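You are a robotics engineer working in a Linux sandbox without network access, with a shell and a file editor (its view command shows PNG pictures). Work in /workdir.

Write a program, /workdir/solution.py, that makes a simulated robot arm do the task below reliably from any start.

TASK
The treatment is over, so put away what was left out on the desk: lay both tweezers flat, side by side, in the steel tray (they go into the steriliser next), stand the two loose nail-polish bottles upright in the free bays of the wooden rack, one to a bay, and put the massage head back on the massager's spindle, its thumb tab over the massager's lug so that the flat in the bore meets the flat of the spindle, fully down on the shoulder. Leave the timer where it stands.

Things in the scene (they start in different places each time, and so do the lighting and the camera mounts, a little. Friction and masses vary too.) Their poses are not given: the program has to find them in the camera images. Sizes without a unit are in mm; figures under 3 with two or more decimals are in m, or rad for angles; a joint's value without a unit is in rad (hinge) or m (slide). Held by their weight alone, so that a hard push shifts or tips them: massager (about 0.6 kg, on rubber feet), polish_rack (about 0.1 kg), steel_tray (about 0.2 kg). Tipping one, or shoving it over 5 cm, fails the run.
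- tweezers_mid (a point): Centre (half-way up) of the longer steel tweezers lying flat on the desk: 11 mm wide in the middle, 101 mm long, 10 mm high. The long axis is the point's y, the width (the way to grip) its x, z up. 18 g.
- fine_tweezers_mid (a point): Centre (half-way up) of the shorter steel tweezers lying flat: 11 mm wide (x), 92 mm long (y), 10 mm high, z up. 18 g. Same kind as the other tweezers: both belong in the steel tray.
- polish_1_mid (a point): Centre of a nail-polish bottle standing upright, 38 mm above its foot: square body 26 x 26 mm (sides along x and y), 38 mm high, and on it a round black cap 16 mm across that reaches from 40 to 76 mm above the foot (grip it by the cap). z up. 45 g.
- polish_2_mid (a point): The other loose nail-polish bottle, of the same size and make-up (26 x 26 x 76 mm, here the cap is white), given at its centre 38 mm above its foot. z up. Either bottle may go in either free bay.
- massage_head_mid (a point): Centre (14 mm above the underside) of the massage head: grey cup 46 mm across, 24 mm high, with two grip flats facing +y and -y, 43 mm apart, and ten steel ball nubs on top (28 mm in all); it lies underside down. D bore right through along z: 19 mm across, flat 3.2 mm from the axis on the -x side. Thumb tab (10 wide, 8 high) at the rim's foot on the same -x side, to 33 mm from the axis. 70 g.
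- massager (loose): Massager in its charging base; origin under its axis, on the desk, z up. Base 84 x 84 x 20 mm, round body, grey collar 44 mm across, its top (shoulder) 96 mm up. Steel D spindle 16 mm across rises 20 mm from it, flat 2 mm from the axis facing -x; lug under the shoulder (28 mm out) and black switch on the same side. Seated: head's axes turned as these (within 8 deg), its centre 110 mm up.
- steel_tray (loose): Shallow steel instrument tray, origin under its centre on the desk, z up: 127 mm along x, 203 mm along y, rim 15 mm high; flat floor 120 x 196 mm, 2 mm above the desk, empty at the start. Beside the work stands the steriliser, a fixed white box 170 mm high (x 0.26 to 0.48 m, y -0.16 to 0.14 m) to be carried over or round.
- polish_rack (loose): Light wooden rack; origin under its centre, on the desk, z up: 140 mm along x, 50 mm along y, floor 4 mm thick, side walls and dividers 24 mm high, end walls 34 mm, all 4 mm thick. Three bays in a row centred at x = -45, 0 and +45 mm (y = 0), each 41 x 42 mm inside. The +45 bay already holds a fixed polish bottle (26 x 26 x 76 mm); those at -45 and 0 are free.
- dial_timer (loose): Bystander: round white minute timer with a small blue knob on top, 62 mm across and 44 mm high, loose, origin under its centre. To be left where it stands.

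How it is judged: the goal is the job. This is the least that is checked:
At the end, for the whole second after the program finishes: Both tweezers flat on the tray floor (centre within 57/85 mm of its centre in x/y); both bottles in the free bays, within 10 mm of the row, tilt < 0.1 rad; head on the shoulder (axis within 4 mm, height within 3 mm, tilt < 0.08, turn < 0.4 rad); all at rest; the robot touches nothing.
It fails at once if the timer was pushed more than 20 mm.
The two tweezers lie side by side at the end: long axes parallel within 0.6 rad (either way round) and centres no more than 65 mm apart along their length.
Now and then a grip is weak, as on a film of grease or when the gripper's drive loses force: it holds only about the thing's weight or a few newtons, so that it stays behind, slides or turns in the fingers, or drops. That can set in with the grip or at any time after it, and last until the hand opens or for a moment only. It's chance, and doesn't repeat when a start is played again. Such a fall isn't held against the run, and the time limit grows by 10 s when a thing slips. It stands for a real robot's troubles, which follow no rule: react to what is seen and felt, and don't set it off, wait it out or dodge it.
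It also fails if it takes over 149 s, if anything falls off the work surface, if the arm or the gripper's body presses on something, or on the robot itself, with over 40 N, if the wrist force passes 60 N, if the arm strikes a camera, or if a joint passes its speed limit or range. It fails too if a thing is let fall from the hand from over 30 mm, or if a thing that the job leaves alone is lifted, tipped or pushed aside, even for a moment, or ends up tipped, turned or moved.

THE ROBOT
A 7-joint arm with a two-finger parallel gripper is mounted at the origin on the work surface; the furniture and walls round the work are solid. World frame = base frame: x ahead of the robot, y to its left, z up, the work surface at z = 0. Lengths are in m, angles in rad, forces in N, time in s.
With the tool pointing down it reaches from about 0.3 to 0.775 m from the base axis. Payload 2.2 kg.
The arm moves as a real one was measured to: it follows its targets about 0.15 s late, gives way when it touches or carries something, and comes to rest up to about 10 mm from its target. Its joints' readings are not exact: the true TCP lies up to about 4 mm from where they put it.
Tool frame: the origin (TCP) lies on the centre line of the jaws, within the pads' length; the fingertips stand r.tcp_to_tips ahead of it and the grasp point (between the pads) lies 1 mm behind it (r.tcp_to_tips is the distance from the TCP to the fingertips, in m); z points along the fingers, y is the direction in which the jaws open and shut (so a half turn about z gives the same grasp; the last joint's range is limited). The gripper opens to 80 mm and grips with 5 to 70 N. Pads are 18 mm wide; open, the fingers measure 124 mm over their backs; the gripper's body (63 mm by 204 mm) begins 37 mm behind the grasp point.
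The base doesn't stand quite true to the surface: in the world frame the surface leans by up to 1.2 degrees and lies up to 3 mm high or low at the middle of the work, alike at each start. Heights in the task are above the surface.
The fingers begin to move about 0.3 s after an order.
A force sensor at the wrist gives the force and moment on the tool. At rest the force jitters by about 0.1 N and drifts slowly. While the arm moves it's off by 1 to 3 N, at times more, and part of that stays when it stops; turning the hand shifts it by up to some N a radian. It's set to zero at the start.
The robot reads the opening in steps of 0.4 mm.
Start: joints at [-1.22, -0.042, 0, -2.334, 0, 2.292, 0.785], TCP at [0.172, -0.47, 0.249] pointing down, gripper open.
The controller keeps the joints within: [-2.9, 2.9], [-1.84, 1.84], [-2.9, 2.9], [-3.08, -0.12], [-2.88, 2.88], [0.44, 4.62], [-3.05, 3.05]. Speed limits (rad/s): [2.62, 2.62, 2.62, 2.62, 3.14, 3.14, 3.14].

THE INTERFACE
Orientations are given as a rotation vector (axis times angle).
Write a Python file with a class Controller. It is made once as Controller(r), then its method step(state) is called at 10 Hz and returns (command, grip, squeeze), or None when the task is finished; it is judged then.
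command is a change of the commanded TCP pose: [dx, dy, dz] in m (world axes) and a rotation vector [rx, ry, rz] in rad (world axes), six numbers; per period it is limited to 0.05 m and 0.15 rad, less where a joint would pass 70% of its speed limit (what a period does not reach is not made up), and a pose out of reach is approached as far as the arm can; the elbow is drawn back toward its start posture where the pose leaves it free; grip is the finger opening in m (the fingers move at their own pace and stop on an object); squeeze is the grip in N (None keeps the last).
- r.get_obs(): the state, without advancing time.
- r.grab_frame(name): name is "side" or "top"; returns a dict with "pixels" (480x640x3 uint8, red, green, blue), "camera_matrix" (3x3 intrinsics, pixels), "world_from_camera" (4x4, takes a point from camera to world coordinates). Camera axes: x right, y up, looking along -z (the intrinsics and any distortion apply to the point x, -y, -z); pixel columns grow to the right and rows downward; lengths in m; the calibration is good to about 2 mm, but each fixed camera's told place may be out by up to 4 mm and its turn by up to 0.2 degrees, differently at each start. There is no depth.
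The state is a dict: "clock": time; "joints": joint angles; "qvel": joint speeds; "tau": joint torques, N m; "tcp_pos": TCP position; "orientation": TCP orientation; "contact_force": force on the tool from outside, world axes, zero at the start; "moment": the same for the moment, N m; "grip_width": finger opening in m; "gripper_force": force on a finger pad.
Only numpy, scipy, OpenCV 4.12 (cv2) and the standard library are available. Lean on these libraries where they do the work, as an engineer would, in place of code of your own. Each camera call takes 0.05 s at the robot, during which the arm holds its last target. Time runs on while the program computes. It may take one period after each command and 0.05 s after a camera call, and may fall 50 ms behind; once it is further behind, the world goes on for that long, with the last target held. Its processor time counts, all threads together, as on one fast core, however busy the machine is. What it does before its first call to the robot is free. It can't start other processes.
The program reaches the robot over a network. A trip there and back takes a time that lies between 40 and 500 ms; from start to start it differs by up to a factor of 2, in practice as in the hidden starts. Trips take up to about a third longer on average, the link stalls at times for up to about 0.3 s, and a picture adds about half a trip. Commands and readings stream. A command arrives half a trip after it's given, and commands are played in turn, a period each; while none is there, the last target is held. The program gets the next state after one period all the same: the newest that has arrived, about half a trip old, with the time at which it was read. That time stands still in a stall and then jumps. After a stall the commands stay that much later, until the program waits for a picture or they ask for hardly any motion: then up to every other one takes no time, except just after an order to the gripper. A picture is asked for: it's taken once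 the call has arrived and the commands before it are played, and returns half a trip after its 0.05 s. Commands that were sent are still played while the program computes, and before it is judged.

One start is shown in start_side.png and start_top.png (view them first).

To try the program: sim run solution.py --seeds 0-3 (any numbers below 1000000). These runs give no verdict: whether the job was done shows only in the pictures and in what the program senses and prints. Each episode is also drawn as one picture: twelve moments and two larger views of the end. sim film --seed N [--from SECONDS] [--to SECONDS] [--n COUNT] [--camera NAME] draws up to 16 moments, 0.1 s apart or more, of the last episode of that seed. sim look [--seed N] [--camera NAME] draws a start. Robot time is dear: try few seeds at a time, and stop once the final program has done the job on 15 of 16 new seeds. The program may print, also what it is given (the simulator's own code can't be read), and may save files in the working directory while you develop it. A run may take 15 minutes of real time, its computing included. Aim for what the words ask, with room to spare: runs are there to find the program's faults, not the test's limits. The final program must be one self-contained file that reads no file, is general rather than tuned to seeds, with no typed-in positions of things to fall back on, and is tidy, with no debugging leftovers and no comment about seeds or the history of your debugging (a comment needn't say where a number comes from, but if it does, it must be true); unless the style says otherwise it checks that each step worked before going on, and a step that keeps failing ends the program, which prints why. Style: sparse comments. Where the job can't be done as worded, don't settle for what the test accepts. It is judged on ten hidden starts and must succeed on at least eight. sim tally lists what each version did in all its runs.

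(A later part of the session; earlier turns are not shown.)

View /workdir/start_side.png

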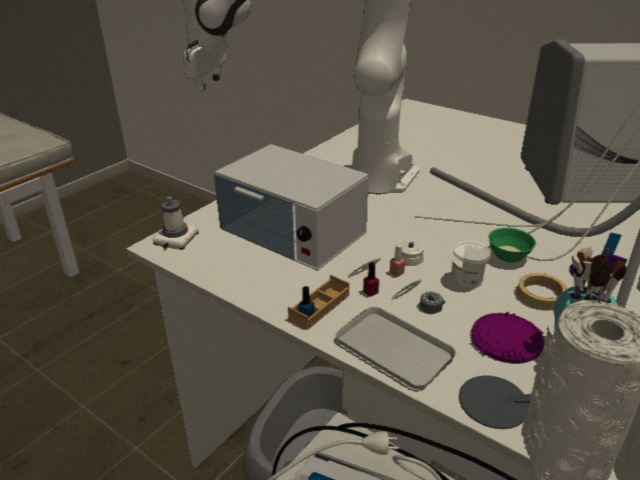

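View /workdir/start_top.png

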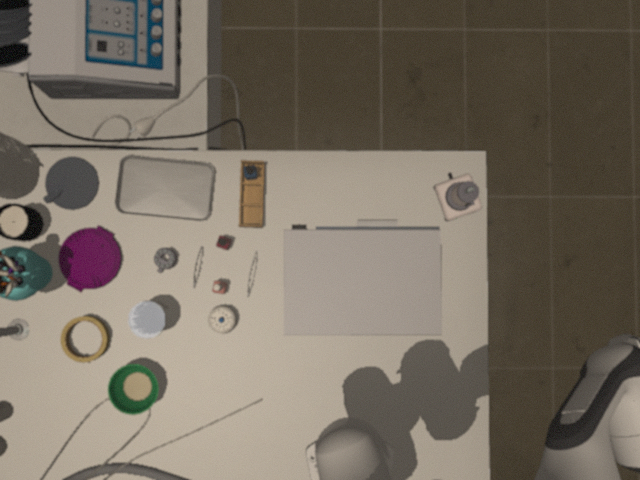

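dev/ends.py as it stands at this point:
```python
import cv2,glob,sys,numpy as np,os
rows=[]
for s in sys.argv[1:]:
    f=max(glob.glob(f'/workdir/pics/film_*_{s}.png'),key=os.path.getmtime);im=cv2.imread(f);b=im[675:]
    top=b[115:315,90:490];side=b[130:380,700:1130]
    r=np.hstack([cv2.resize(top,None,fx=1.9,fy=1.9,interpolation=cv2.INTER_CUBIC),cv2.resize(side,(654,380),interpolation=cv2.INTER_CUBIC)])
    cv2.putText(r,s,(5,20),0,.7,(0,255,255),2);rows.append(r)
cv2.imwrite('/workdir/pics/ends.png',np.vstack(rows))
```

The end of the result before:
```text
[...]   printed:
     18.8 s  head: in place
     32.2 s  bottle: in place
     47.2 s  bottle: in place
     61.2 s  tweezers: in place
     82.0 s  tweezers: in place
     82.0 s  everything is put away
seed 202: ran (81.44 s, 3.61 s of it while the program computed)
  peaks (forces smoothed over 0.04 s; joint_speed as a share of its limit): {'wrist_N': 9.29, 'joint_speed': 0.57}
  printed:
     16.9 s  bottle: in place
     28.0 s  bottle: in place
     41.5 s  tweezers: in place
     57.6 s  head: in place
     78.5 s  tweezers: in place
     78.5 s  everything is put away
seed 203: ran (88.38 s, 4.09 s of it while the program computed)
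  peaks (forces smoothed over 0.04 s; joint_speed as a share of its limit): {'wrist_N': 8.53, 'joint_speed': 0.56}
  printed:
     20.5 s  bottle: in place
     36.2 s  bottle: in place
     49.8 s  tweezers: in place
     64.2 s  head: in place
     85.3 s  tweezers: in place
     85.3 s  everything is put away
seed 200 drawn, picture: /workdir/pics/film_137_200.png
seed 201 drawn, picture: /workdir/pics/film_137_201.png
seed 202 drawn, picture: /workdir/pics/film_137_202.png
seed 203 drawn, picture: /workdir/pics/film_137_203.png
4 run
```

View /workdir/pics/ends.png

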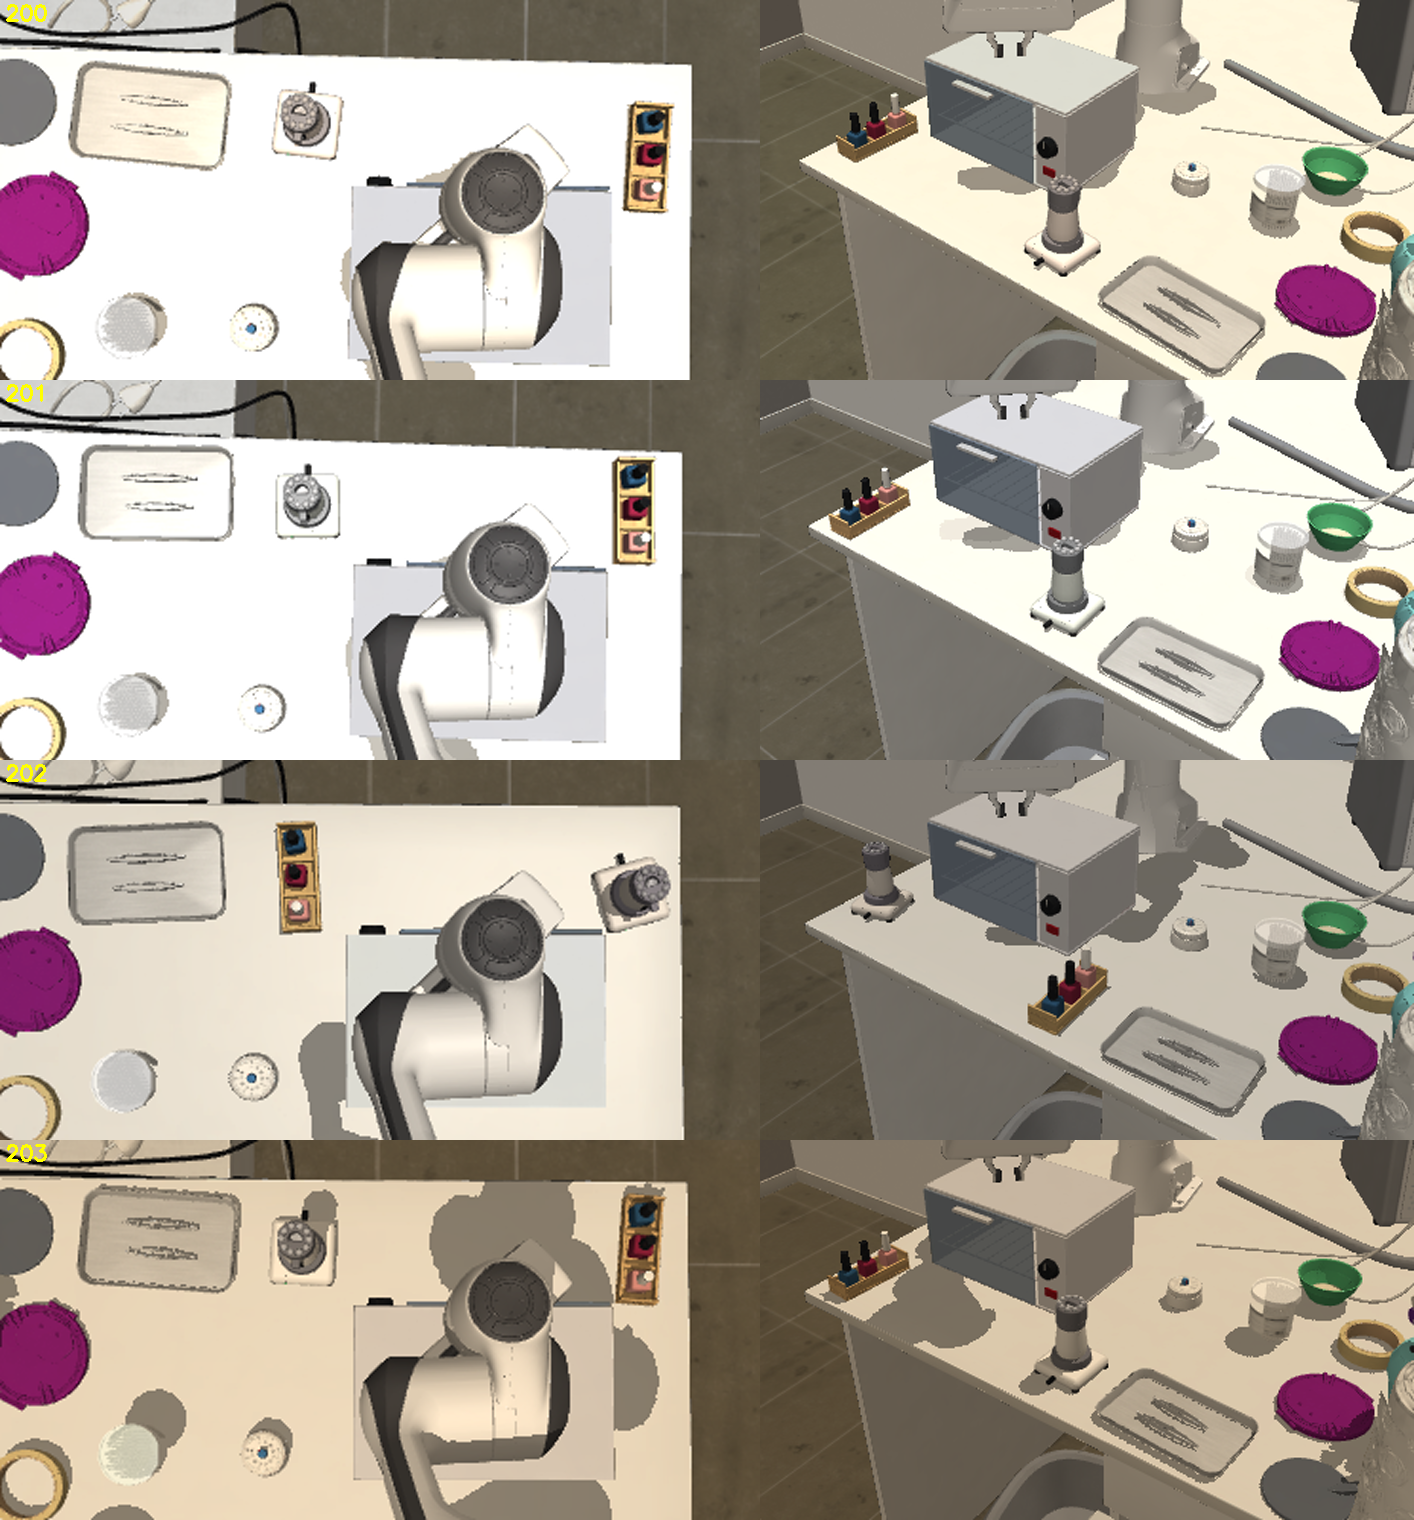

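```bash
cd /workdir && sim run solution.py --seeds 204-207 && python3 dev/ends.py 204 205 206 207
```

View /workdir/pics/ends.png

```text
seed 204: ran (91.99 s, 4.35 s of it while the program computed)
  peaks (forces smoothed over 0.04 s; joint_speed as a share of its limit): {'wrist_N': 8.67, 'joint_speed': 0.56}
  printed:
     18.6 s  head: in place
     26.6 s  bottle: put back, as the grip gave way
     41.6 s  bottle: in place
     55.6 s  bottle: in place
     68.4 s  tweezers: in place
     88.9 s  tweezers: in place
     88.9 s  everything is put away
seed 205: ran (97.2 s, 4.49 s of it while the program computed)
  peaks (forces smoothed over 0.04 s; joint_speed as a share of its limit): {'wrist_N': 9.53, 'joint_speed': 0.56}
  printed:
     20.0 s  bottle: in place
     36.4 s  bottle: in place
     42.8 s  tweezers: it slipped out of the fingers
     58.1 s  tweezers: in place
     72.8 s  head: in place
     93.9 s  tweezers: in place
     93.9 s  everything is put away
seed 206: ran (80.33 s, 4.13 s of it while the program computed)
  peaks (forces smoothed over 0.04 s; joint_speed as a share of its limit): {'wrist_N': 7.59, 'joint_speed': 0.57}
  printed:
     17.5 s  bottle: in place
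     28.7 s  bottle: in place
     44.5 s  head: in place
     57.1 s  tweezers: in place
     77.4 s  tweezers: in place
     77.4 s  everything is put away
seed 207: ran (82.69 s, 3.92 s of it while the program computed)
  peaks (forces smoothed over 0.04 s; joint_speed as a share of its limit): {'wrist_N': 8.14, 'joint_speed': 0.57}
  printed:
     20.6 s  head: in place
     31.6 s  bottle: in place
     43.8 s  bottle: in place
     59.5 s  tweezers: in place
     80.0 s  tweezers: in place
     80.0 s  everything is put away
seed 204 drawn, picture: /workdir/pics/film_141_204.png
seed 205 drawn, picture: /workdir/pics/film_141_205.png
seed 206 drawn, picture: /workdir/pics/film_141_206.png
seed 207 drawn, picture: /workdir/pics/film_141_207.png
4 run
```

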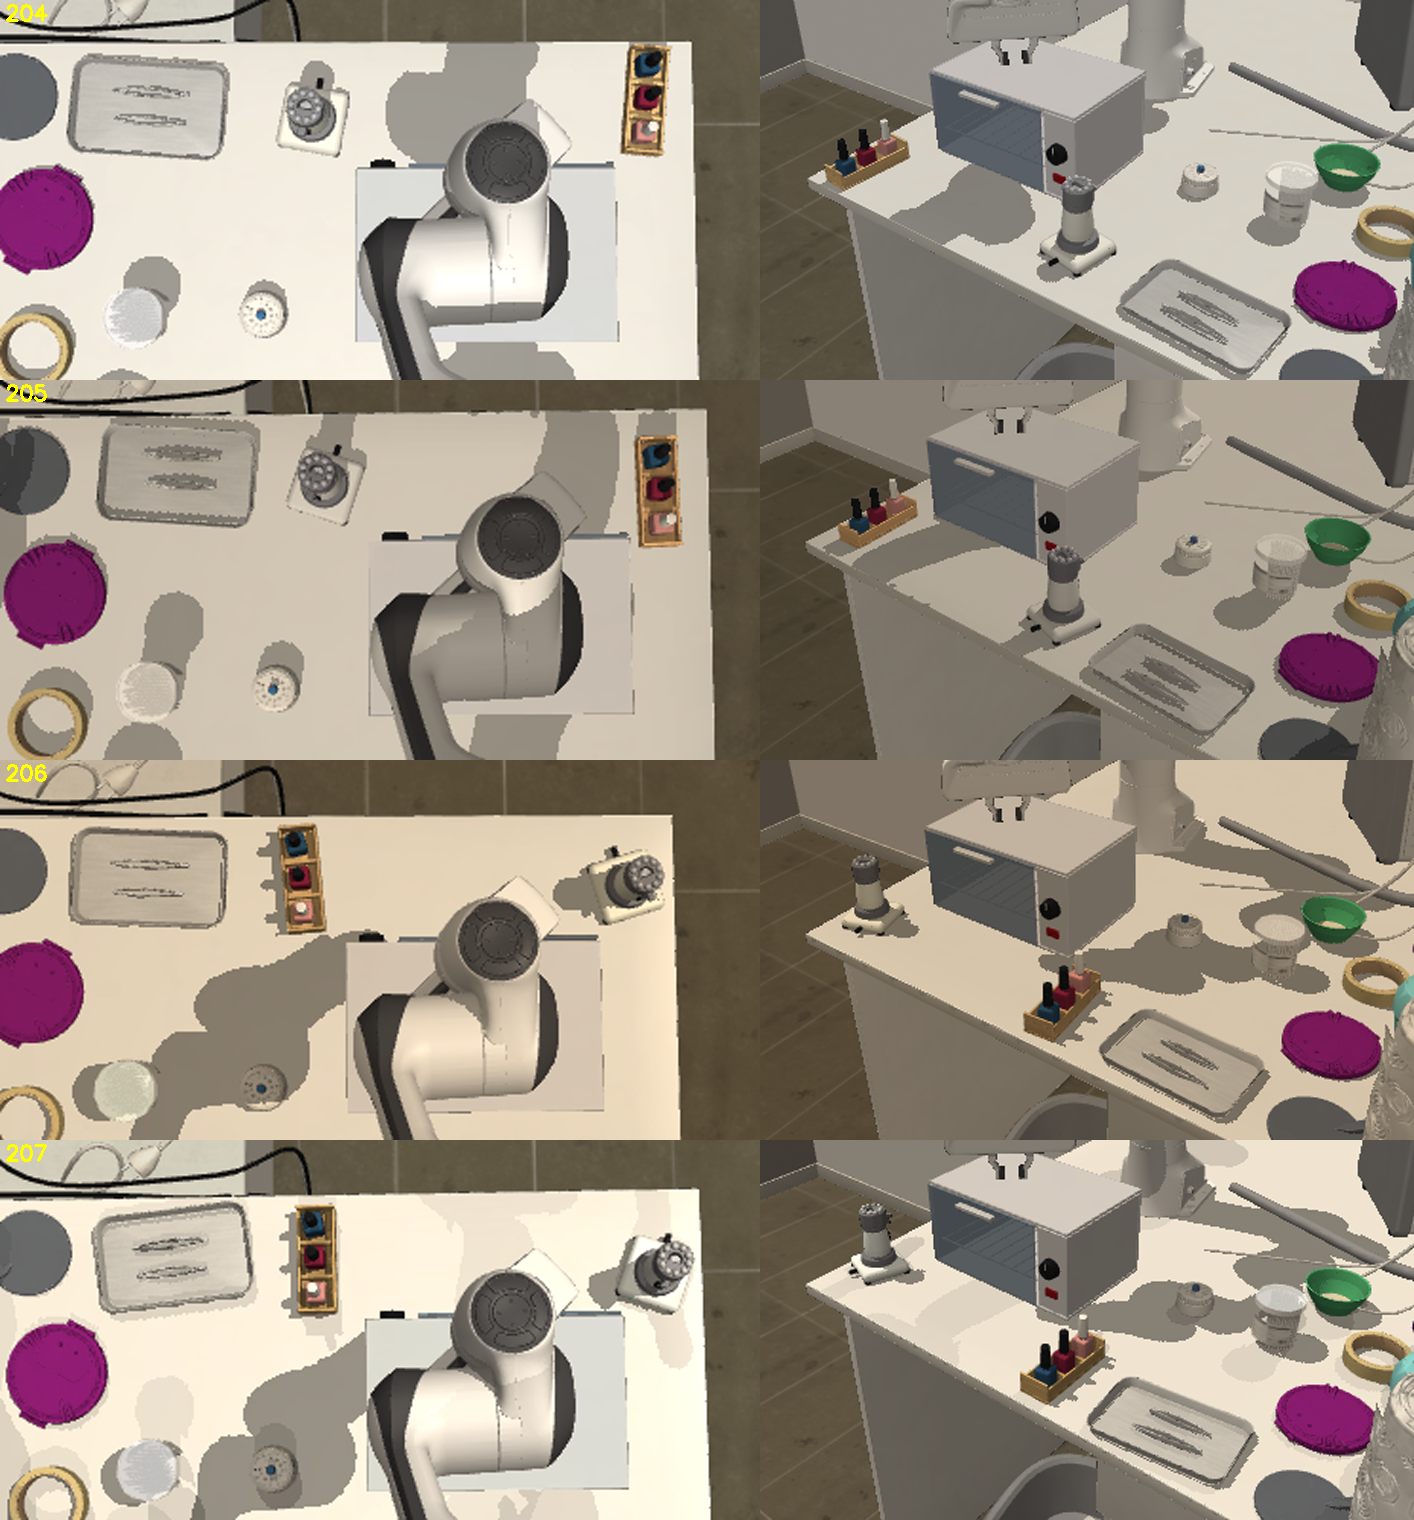

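```bash
cd /workdir && sim run solution.py --seeds 208-211 && python3 dev/ends.py 208 209 210 211
```

View /workdir/pics/ends.png

```text
seed 208: ran (81.53 s, 3.58 s of it while the program computed)
  peaks (forces smoothed over 0.04 s; joint_speed as a share of its limit): {'wrist_N': 10.45, 'joint_speed': 0.56}
  printed:
     17.6 s  bottle: in place
     28.6 s  bottle: in place
     45.5 s  head: in place
     58.2 s  tweezers: in place
     78.9 s  tweezers: in place
     78.9 s  everything is put away
seed 209: ran (82.27 s, 3.54 s of it while the program computed)
  peaks (forces smoothed over 0.04 s; joint_speed as a share of its limit): {'wrist_N': 10.19, 'joint_speed': 0.59}
  printed:
     17.4 s  bottle: in place
     29.6 s  bottle: in place
     42.8 s  tweezers: in place
     58.9 s  head: in place
     79.2 s  tweezers: in place
     79.2 s  everything is put away
seed 210: ran (82.85 s, 3.77 s of it while the program computed)
  peaks (forces smoothed over 0.04 s; joint_speed as a share of its limit): {'wrist_N': 8.87, 'joint_speed': 0.56}
  printed:
     18.7 s  bottle: in place
     30.6 s  bottle: in place
     43.5 s  tweezers: in place
     58.6 s  head: in place
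     79.8 s  tweezers: in place
     79.8 s  everything is put away
seed 211: ran (93.51 s, 3.82 s of it while the program computed)
  peaks (forces smoothed over 0.04 s; joint_speed as a share of its limit): {'wrist_N': 7.34, 'joint_speed': 0.56}
  printed:
     20.8 s  bottle: in place
     33.6 s  head: in place
     48.7 s  bottle: in place
     62.1 s  tweezers: in place
     76.2 s  tweezers: it slipped out of the fingers
     90.5 s  tweezers: in place
     90.5 s  everything is put away
seed 208 drawn, picture: /workdir/pics/film_145_208.png
seed 209 drawn, picture: /workdir/pics/film_145_209.png
seed 210 drawn, picture: /workdir/pics/film_145_210.png
seed 211 drawn, picture: /workdir/pics/film_145_211.png
4 run
```

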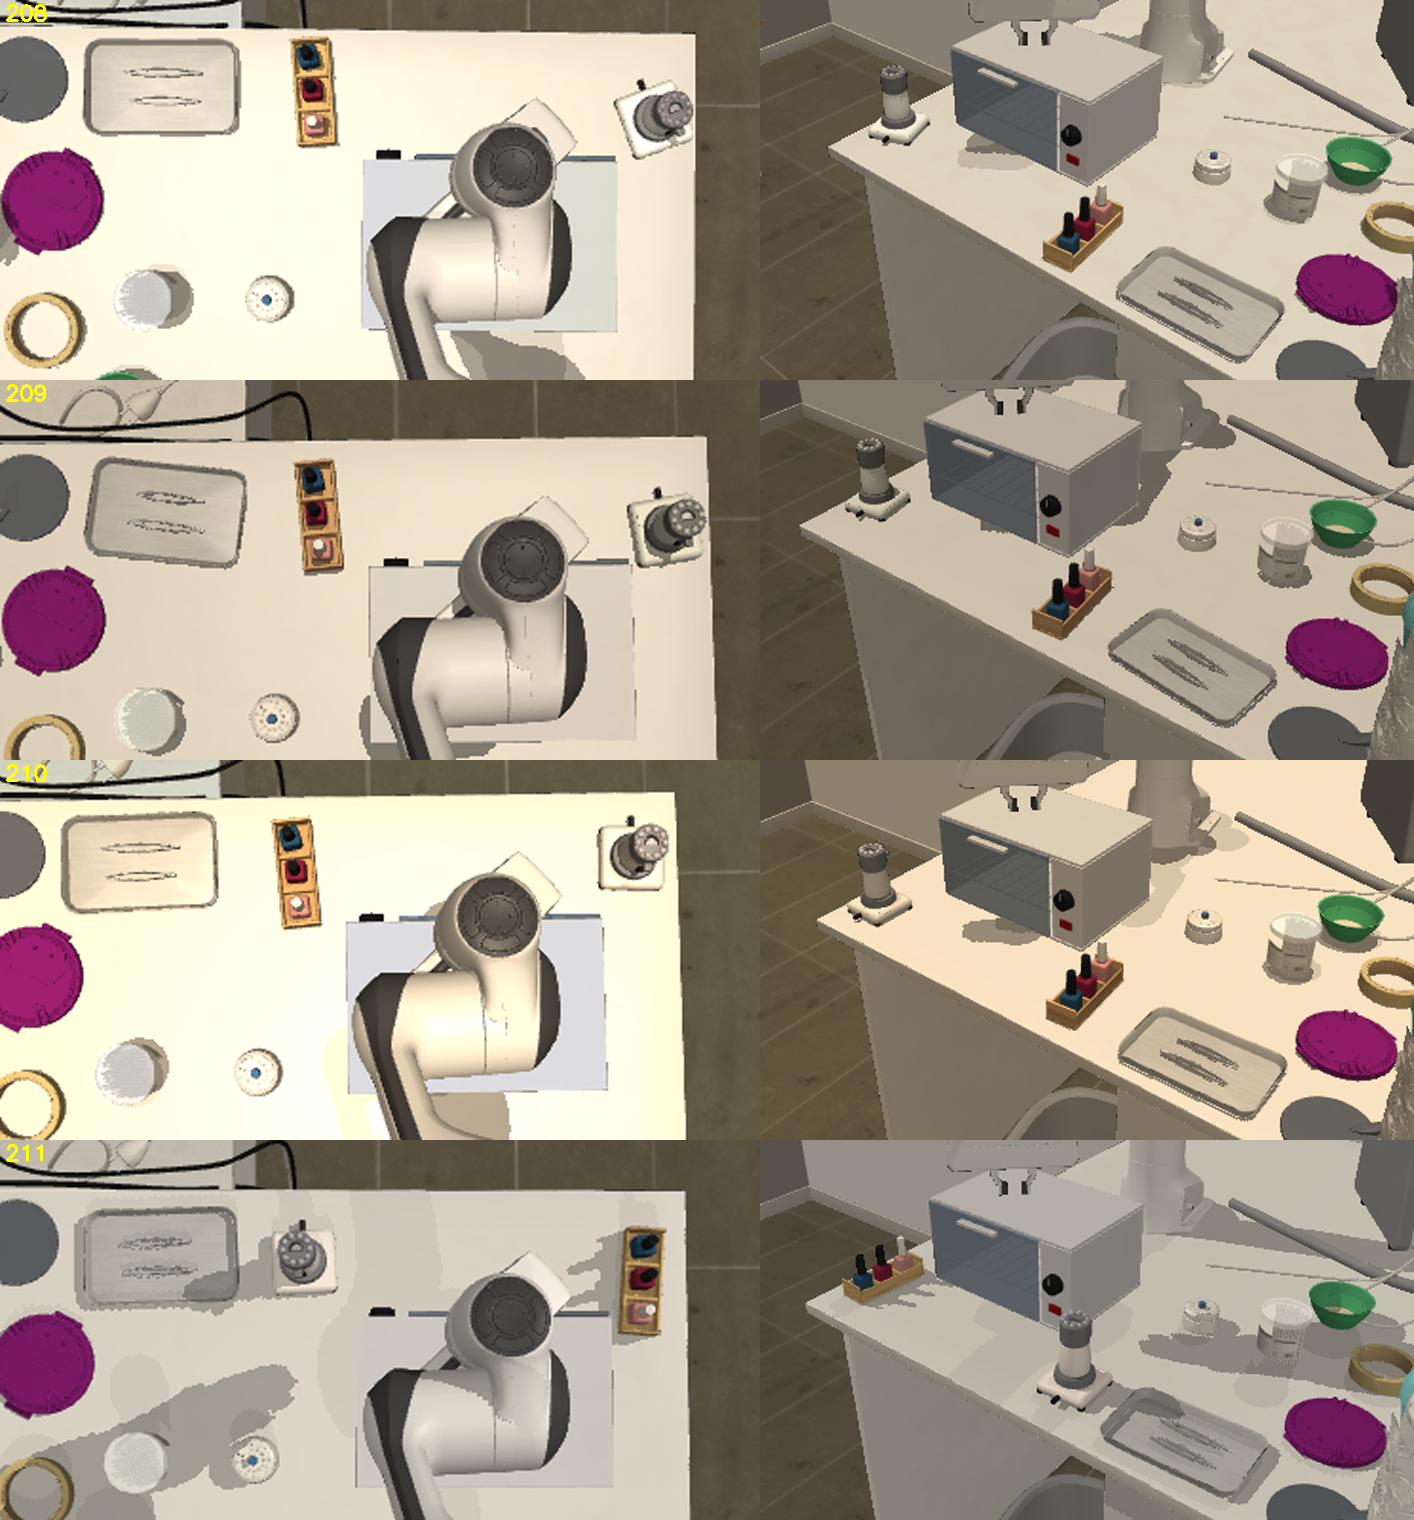

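```bash
cd /workdir && sim run solution.py --seeds 212-215 && python3 dev/ends.py 212 213 214 215; sim tally | tail -5; sim tally | grep "solution.py"; md5sum solution.py
```

View /workdir/pics/ends.png

```text
seed 212: ran (82.16 s, 4.22 s of it while the program computed)
  peaks (forces smoothed over 0.04 s; joint_speed as a share of its limit): {'wrist_N': 9.94, 'joint_speed': 0.56}
  printed:
     17.6 s  bottle: in place
     29.5 s  bottle: in place
     42.6 s  tweezers: in place
     58.4 s  head: in place
     79.2 s  tweezers: in place
     79.2 s  everything is put away
seed 213: ran (92.91 s, 4.28 s of it while the program computed)
  peaks (forces smoothed over 0.04 s; joint_speed as a share of its limit): {'wrist_N': 7.6, 'joint_speed': 0.57}
  printed:
     13.9 s  bottle: put back, as the grip gave way
     29.8 s  bottle: in place
     43.3 s  bottle: in place
     64.1 s  tweezers: in place
     77.3 s  head: in place
     90.1 s  tweezers: in place
     90.1 s  everything is put away
seed 214: ran (80.95 s, 3.52 s of it while the program computed)
  peaks (forces smoothed over 0.04 s; joint_speed as a share of its limit): {'wrist_N': 9.0, 'joint_speed': 0.57}
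  printed:
     19.9 s  head: in place
     31.8 s  bottle: in place
     44.7 s  bottle: in place
     57.8 s  tweezers: in place
     78.1 s  tweezers: in place
     78.1 s  everything is put away
seed 215: ran (85.5 s, 4.21 s of it while the program computed)
  peaks (forces smoothed over 0.04 s; joint_speed as a share of its limit): {'wrist_N': 6.63, 'joint_speed': 0.57}
  printed:
     19.8 s  head: in place
     33.8 s  bottle: in place
     48.5 s  bottle: in place
     61.7 s  tweezers: in place
     82.6 s  tweezers: in place
     82.6 s  everything is put away
seed 212 drawn, picture: /workdir/pics/film_149_212.png
seed 213 drawn, picture: /workdir/pics/film_149_213.png
seed 214 drawn, picture: /workdir/pics/film_149_214.png
seed 215 drawn, picture: /workdir/pics/film_149_215.png
4 run
version 97, dev/tmp_run.py: 1 runs, on seeds 52; peak wrist force 8 N, highest fall 0 mm, largest shift of a thing to be left alone 0 mm
version 98, dev/tmp_run.py: 1 runs, on seeds 86; peak wrist force 10 N, highest fall 0 mm, largest shift of a thing to be left alone 0 mm
version 99, dev/tmp_run.py: 1 runs, on seeds 111; peak wrist force 9 N, highest fall 8 mm, largest shift of a thing to be left alone 0 mm
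version 100, dev/tmp_run.py: 1 runs, on seeds 76; peak wrist force 9 N, highest fall 0 mm, largest shift of a thing to be left alone 0 mm
version 101, solution.py as it stands: 16 runs, on seeds 200-215; peak wrist force 10 N, highest fall 0 mm, largest shift of a thing to be left alone 0 mm
version 101, solution.py as it stands: 16 runs, on seeds 200-215; peak wrist force 10 N, highest fall 0 mm, largest shift of a thing to be left alone 0 mm
cd1d3cbcbe7569f75843def2d22dc7c2  solution.py
```

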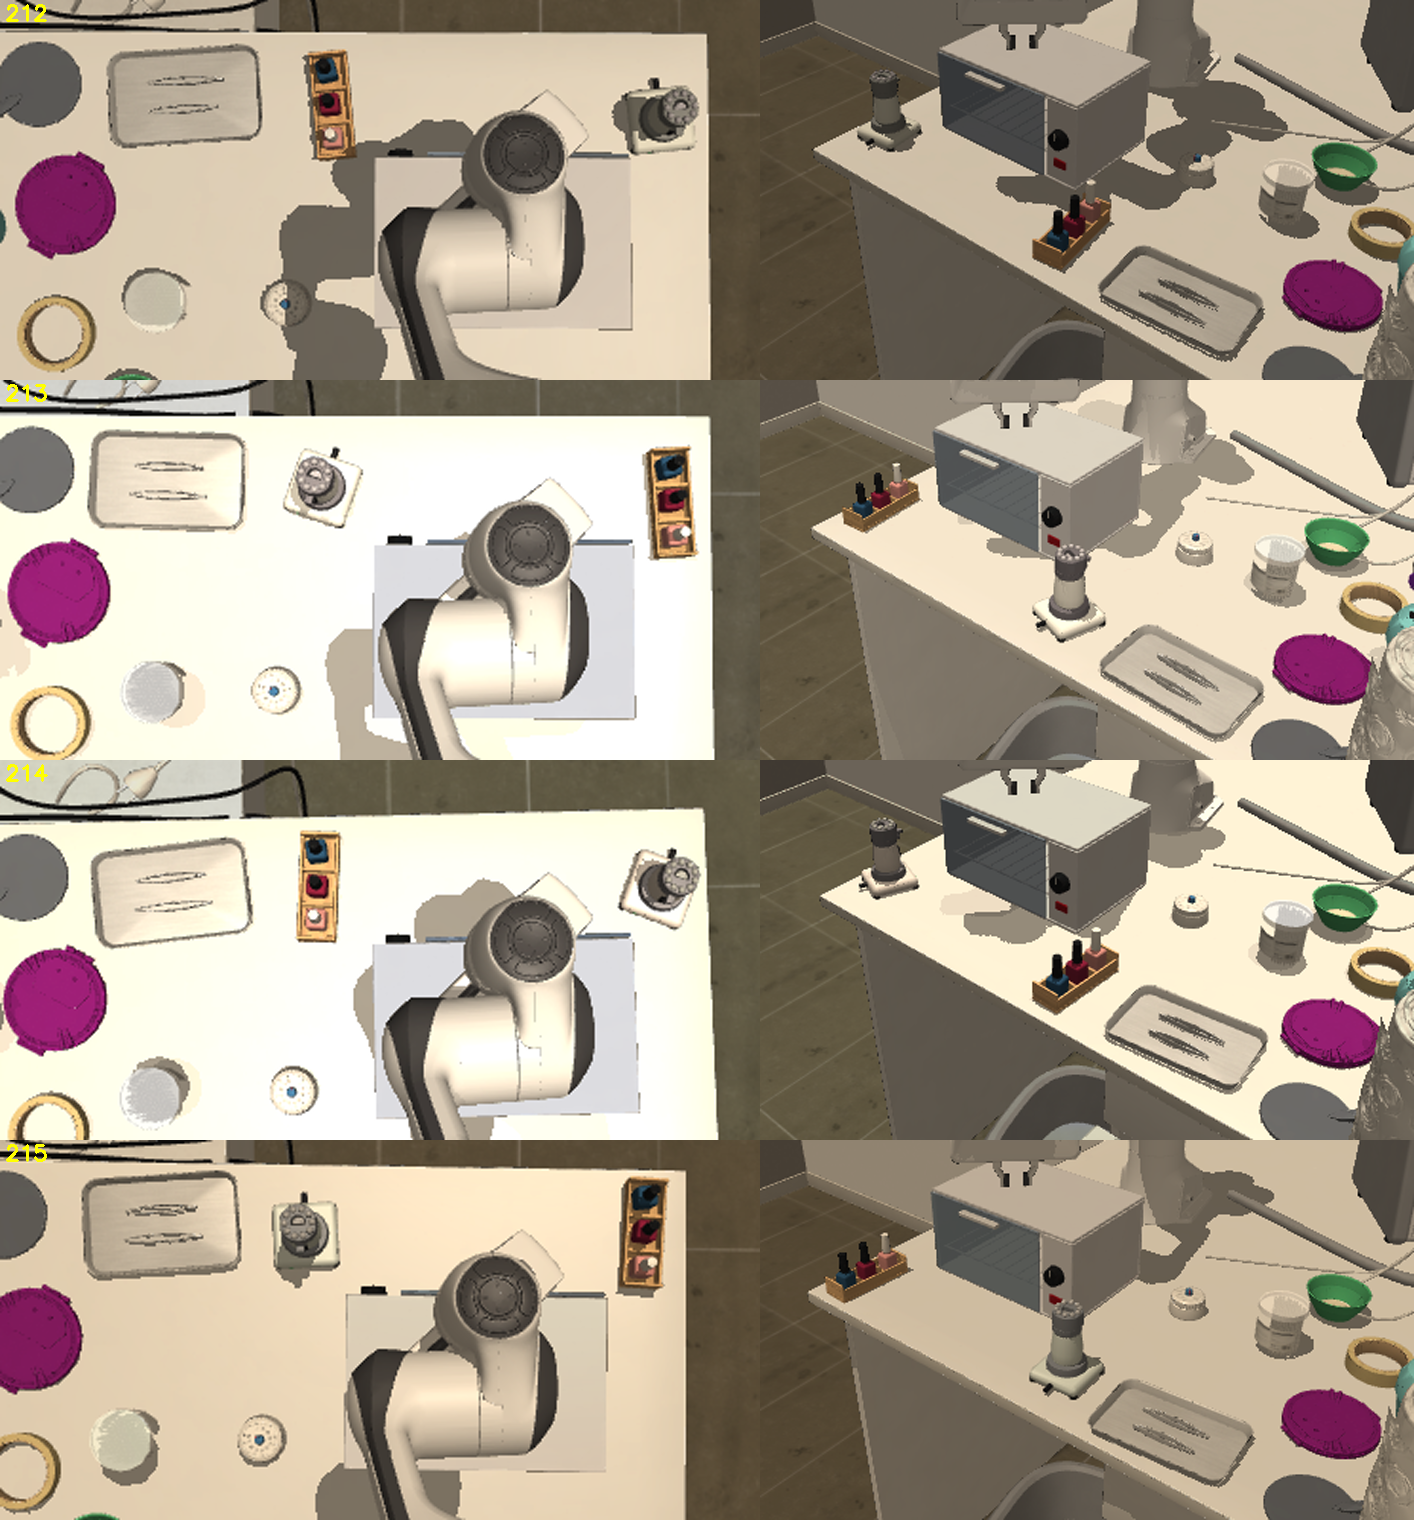

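```bash
cd /workdir && wc -l solution.py && grep -n "^import\|^from" solution.py && grep -n "#" solution.py && grep -niE "seed|debug|open\(|pickle" solution.py; sim tally | grep -v "tmp_run" | tail
```

```text
1365 solution.py
5:from collections import deque
6:from copy import copy
7:from dataclasses import dataclass
8:from itertools import product
10:import cv2
11:import numpy as np
12:from scipy.ndimage import gaussian_filter1d, map_coordinates
13:from scipy.optimize import least_squares
14:from scipy.spatial.transform import Rotation as Rot
32:# ---------------------------------------------------------------- geometry
84:# The desk top in the base frame, as measured by touching it.
88:# ---------------------------------------------------------------- what things look like (mm)
178:# ---------------------------------------------------------------- vision
568:# ---------------------------------------------------------------- the arm
571:# True angles less the readings, calibrated from pictures and touches.
656:        # The lag varies, so the error is taken to the nearest point of the recent path.
732:# ---------------------------------------------------------------- clearance
753:# Solids as (x, y, half length, half width, corner radius, top) in mm, in the thing's own frame.
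835:# ---------------------------------------------------------------- the scene
842:# Other ways to lie, about the point that the detector finds.
1036:# ---------------------------------------------------------------- planning
1044:# Ways to hold a thing: the tool's pose in the thing's frame, opening, width and cost.
1177:# ---------------------------------------------------------------- the job
1295:        held[1, 3] = 0  # the jaws centre it
versions 1-89: 122 runs
version 101, solution.py as it stands: 16 runs, on seeds 200-215; peak wrist force 10 N, highest fall 0 mm, largest shift of a thing to be left alone 0 mm
```

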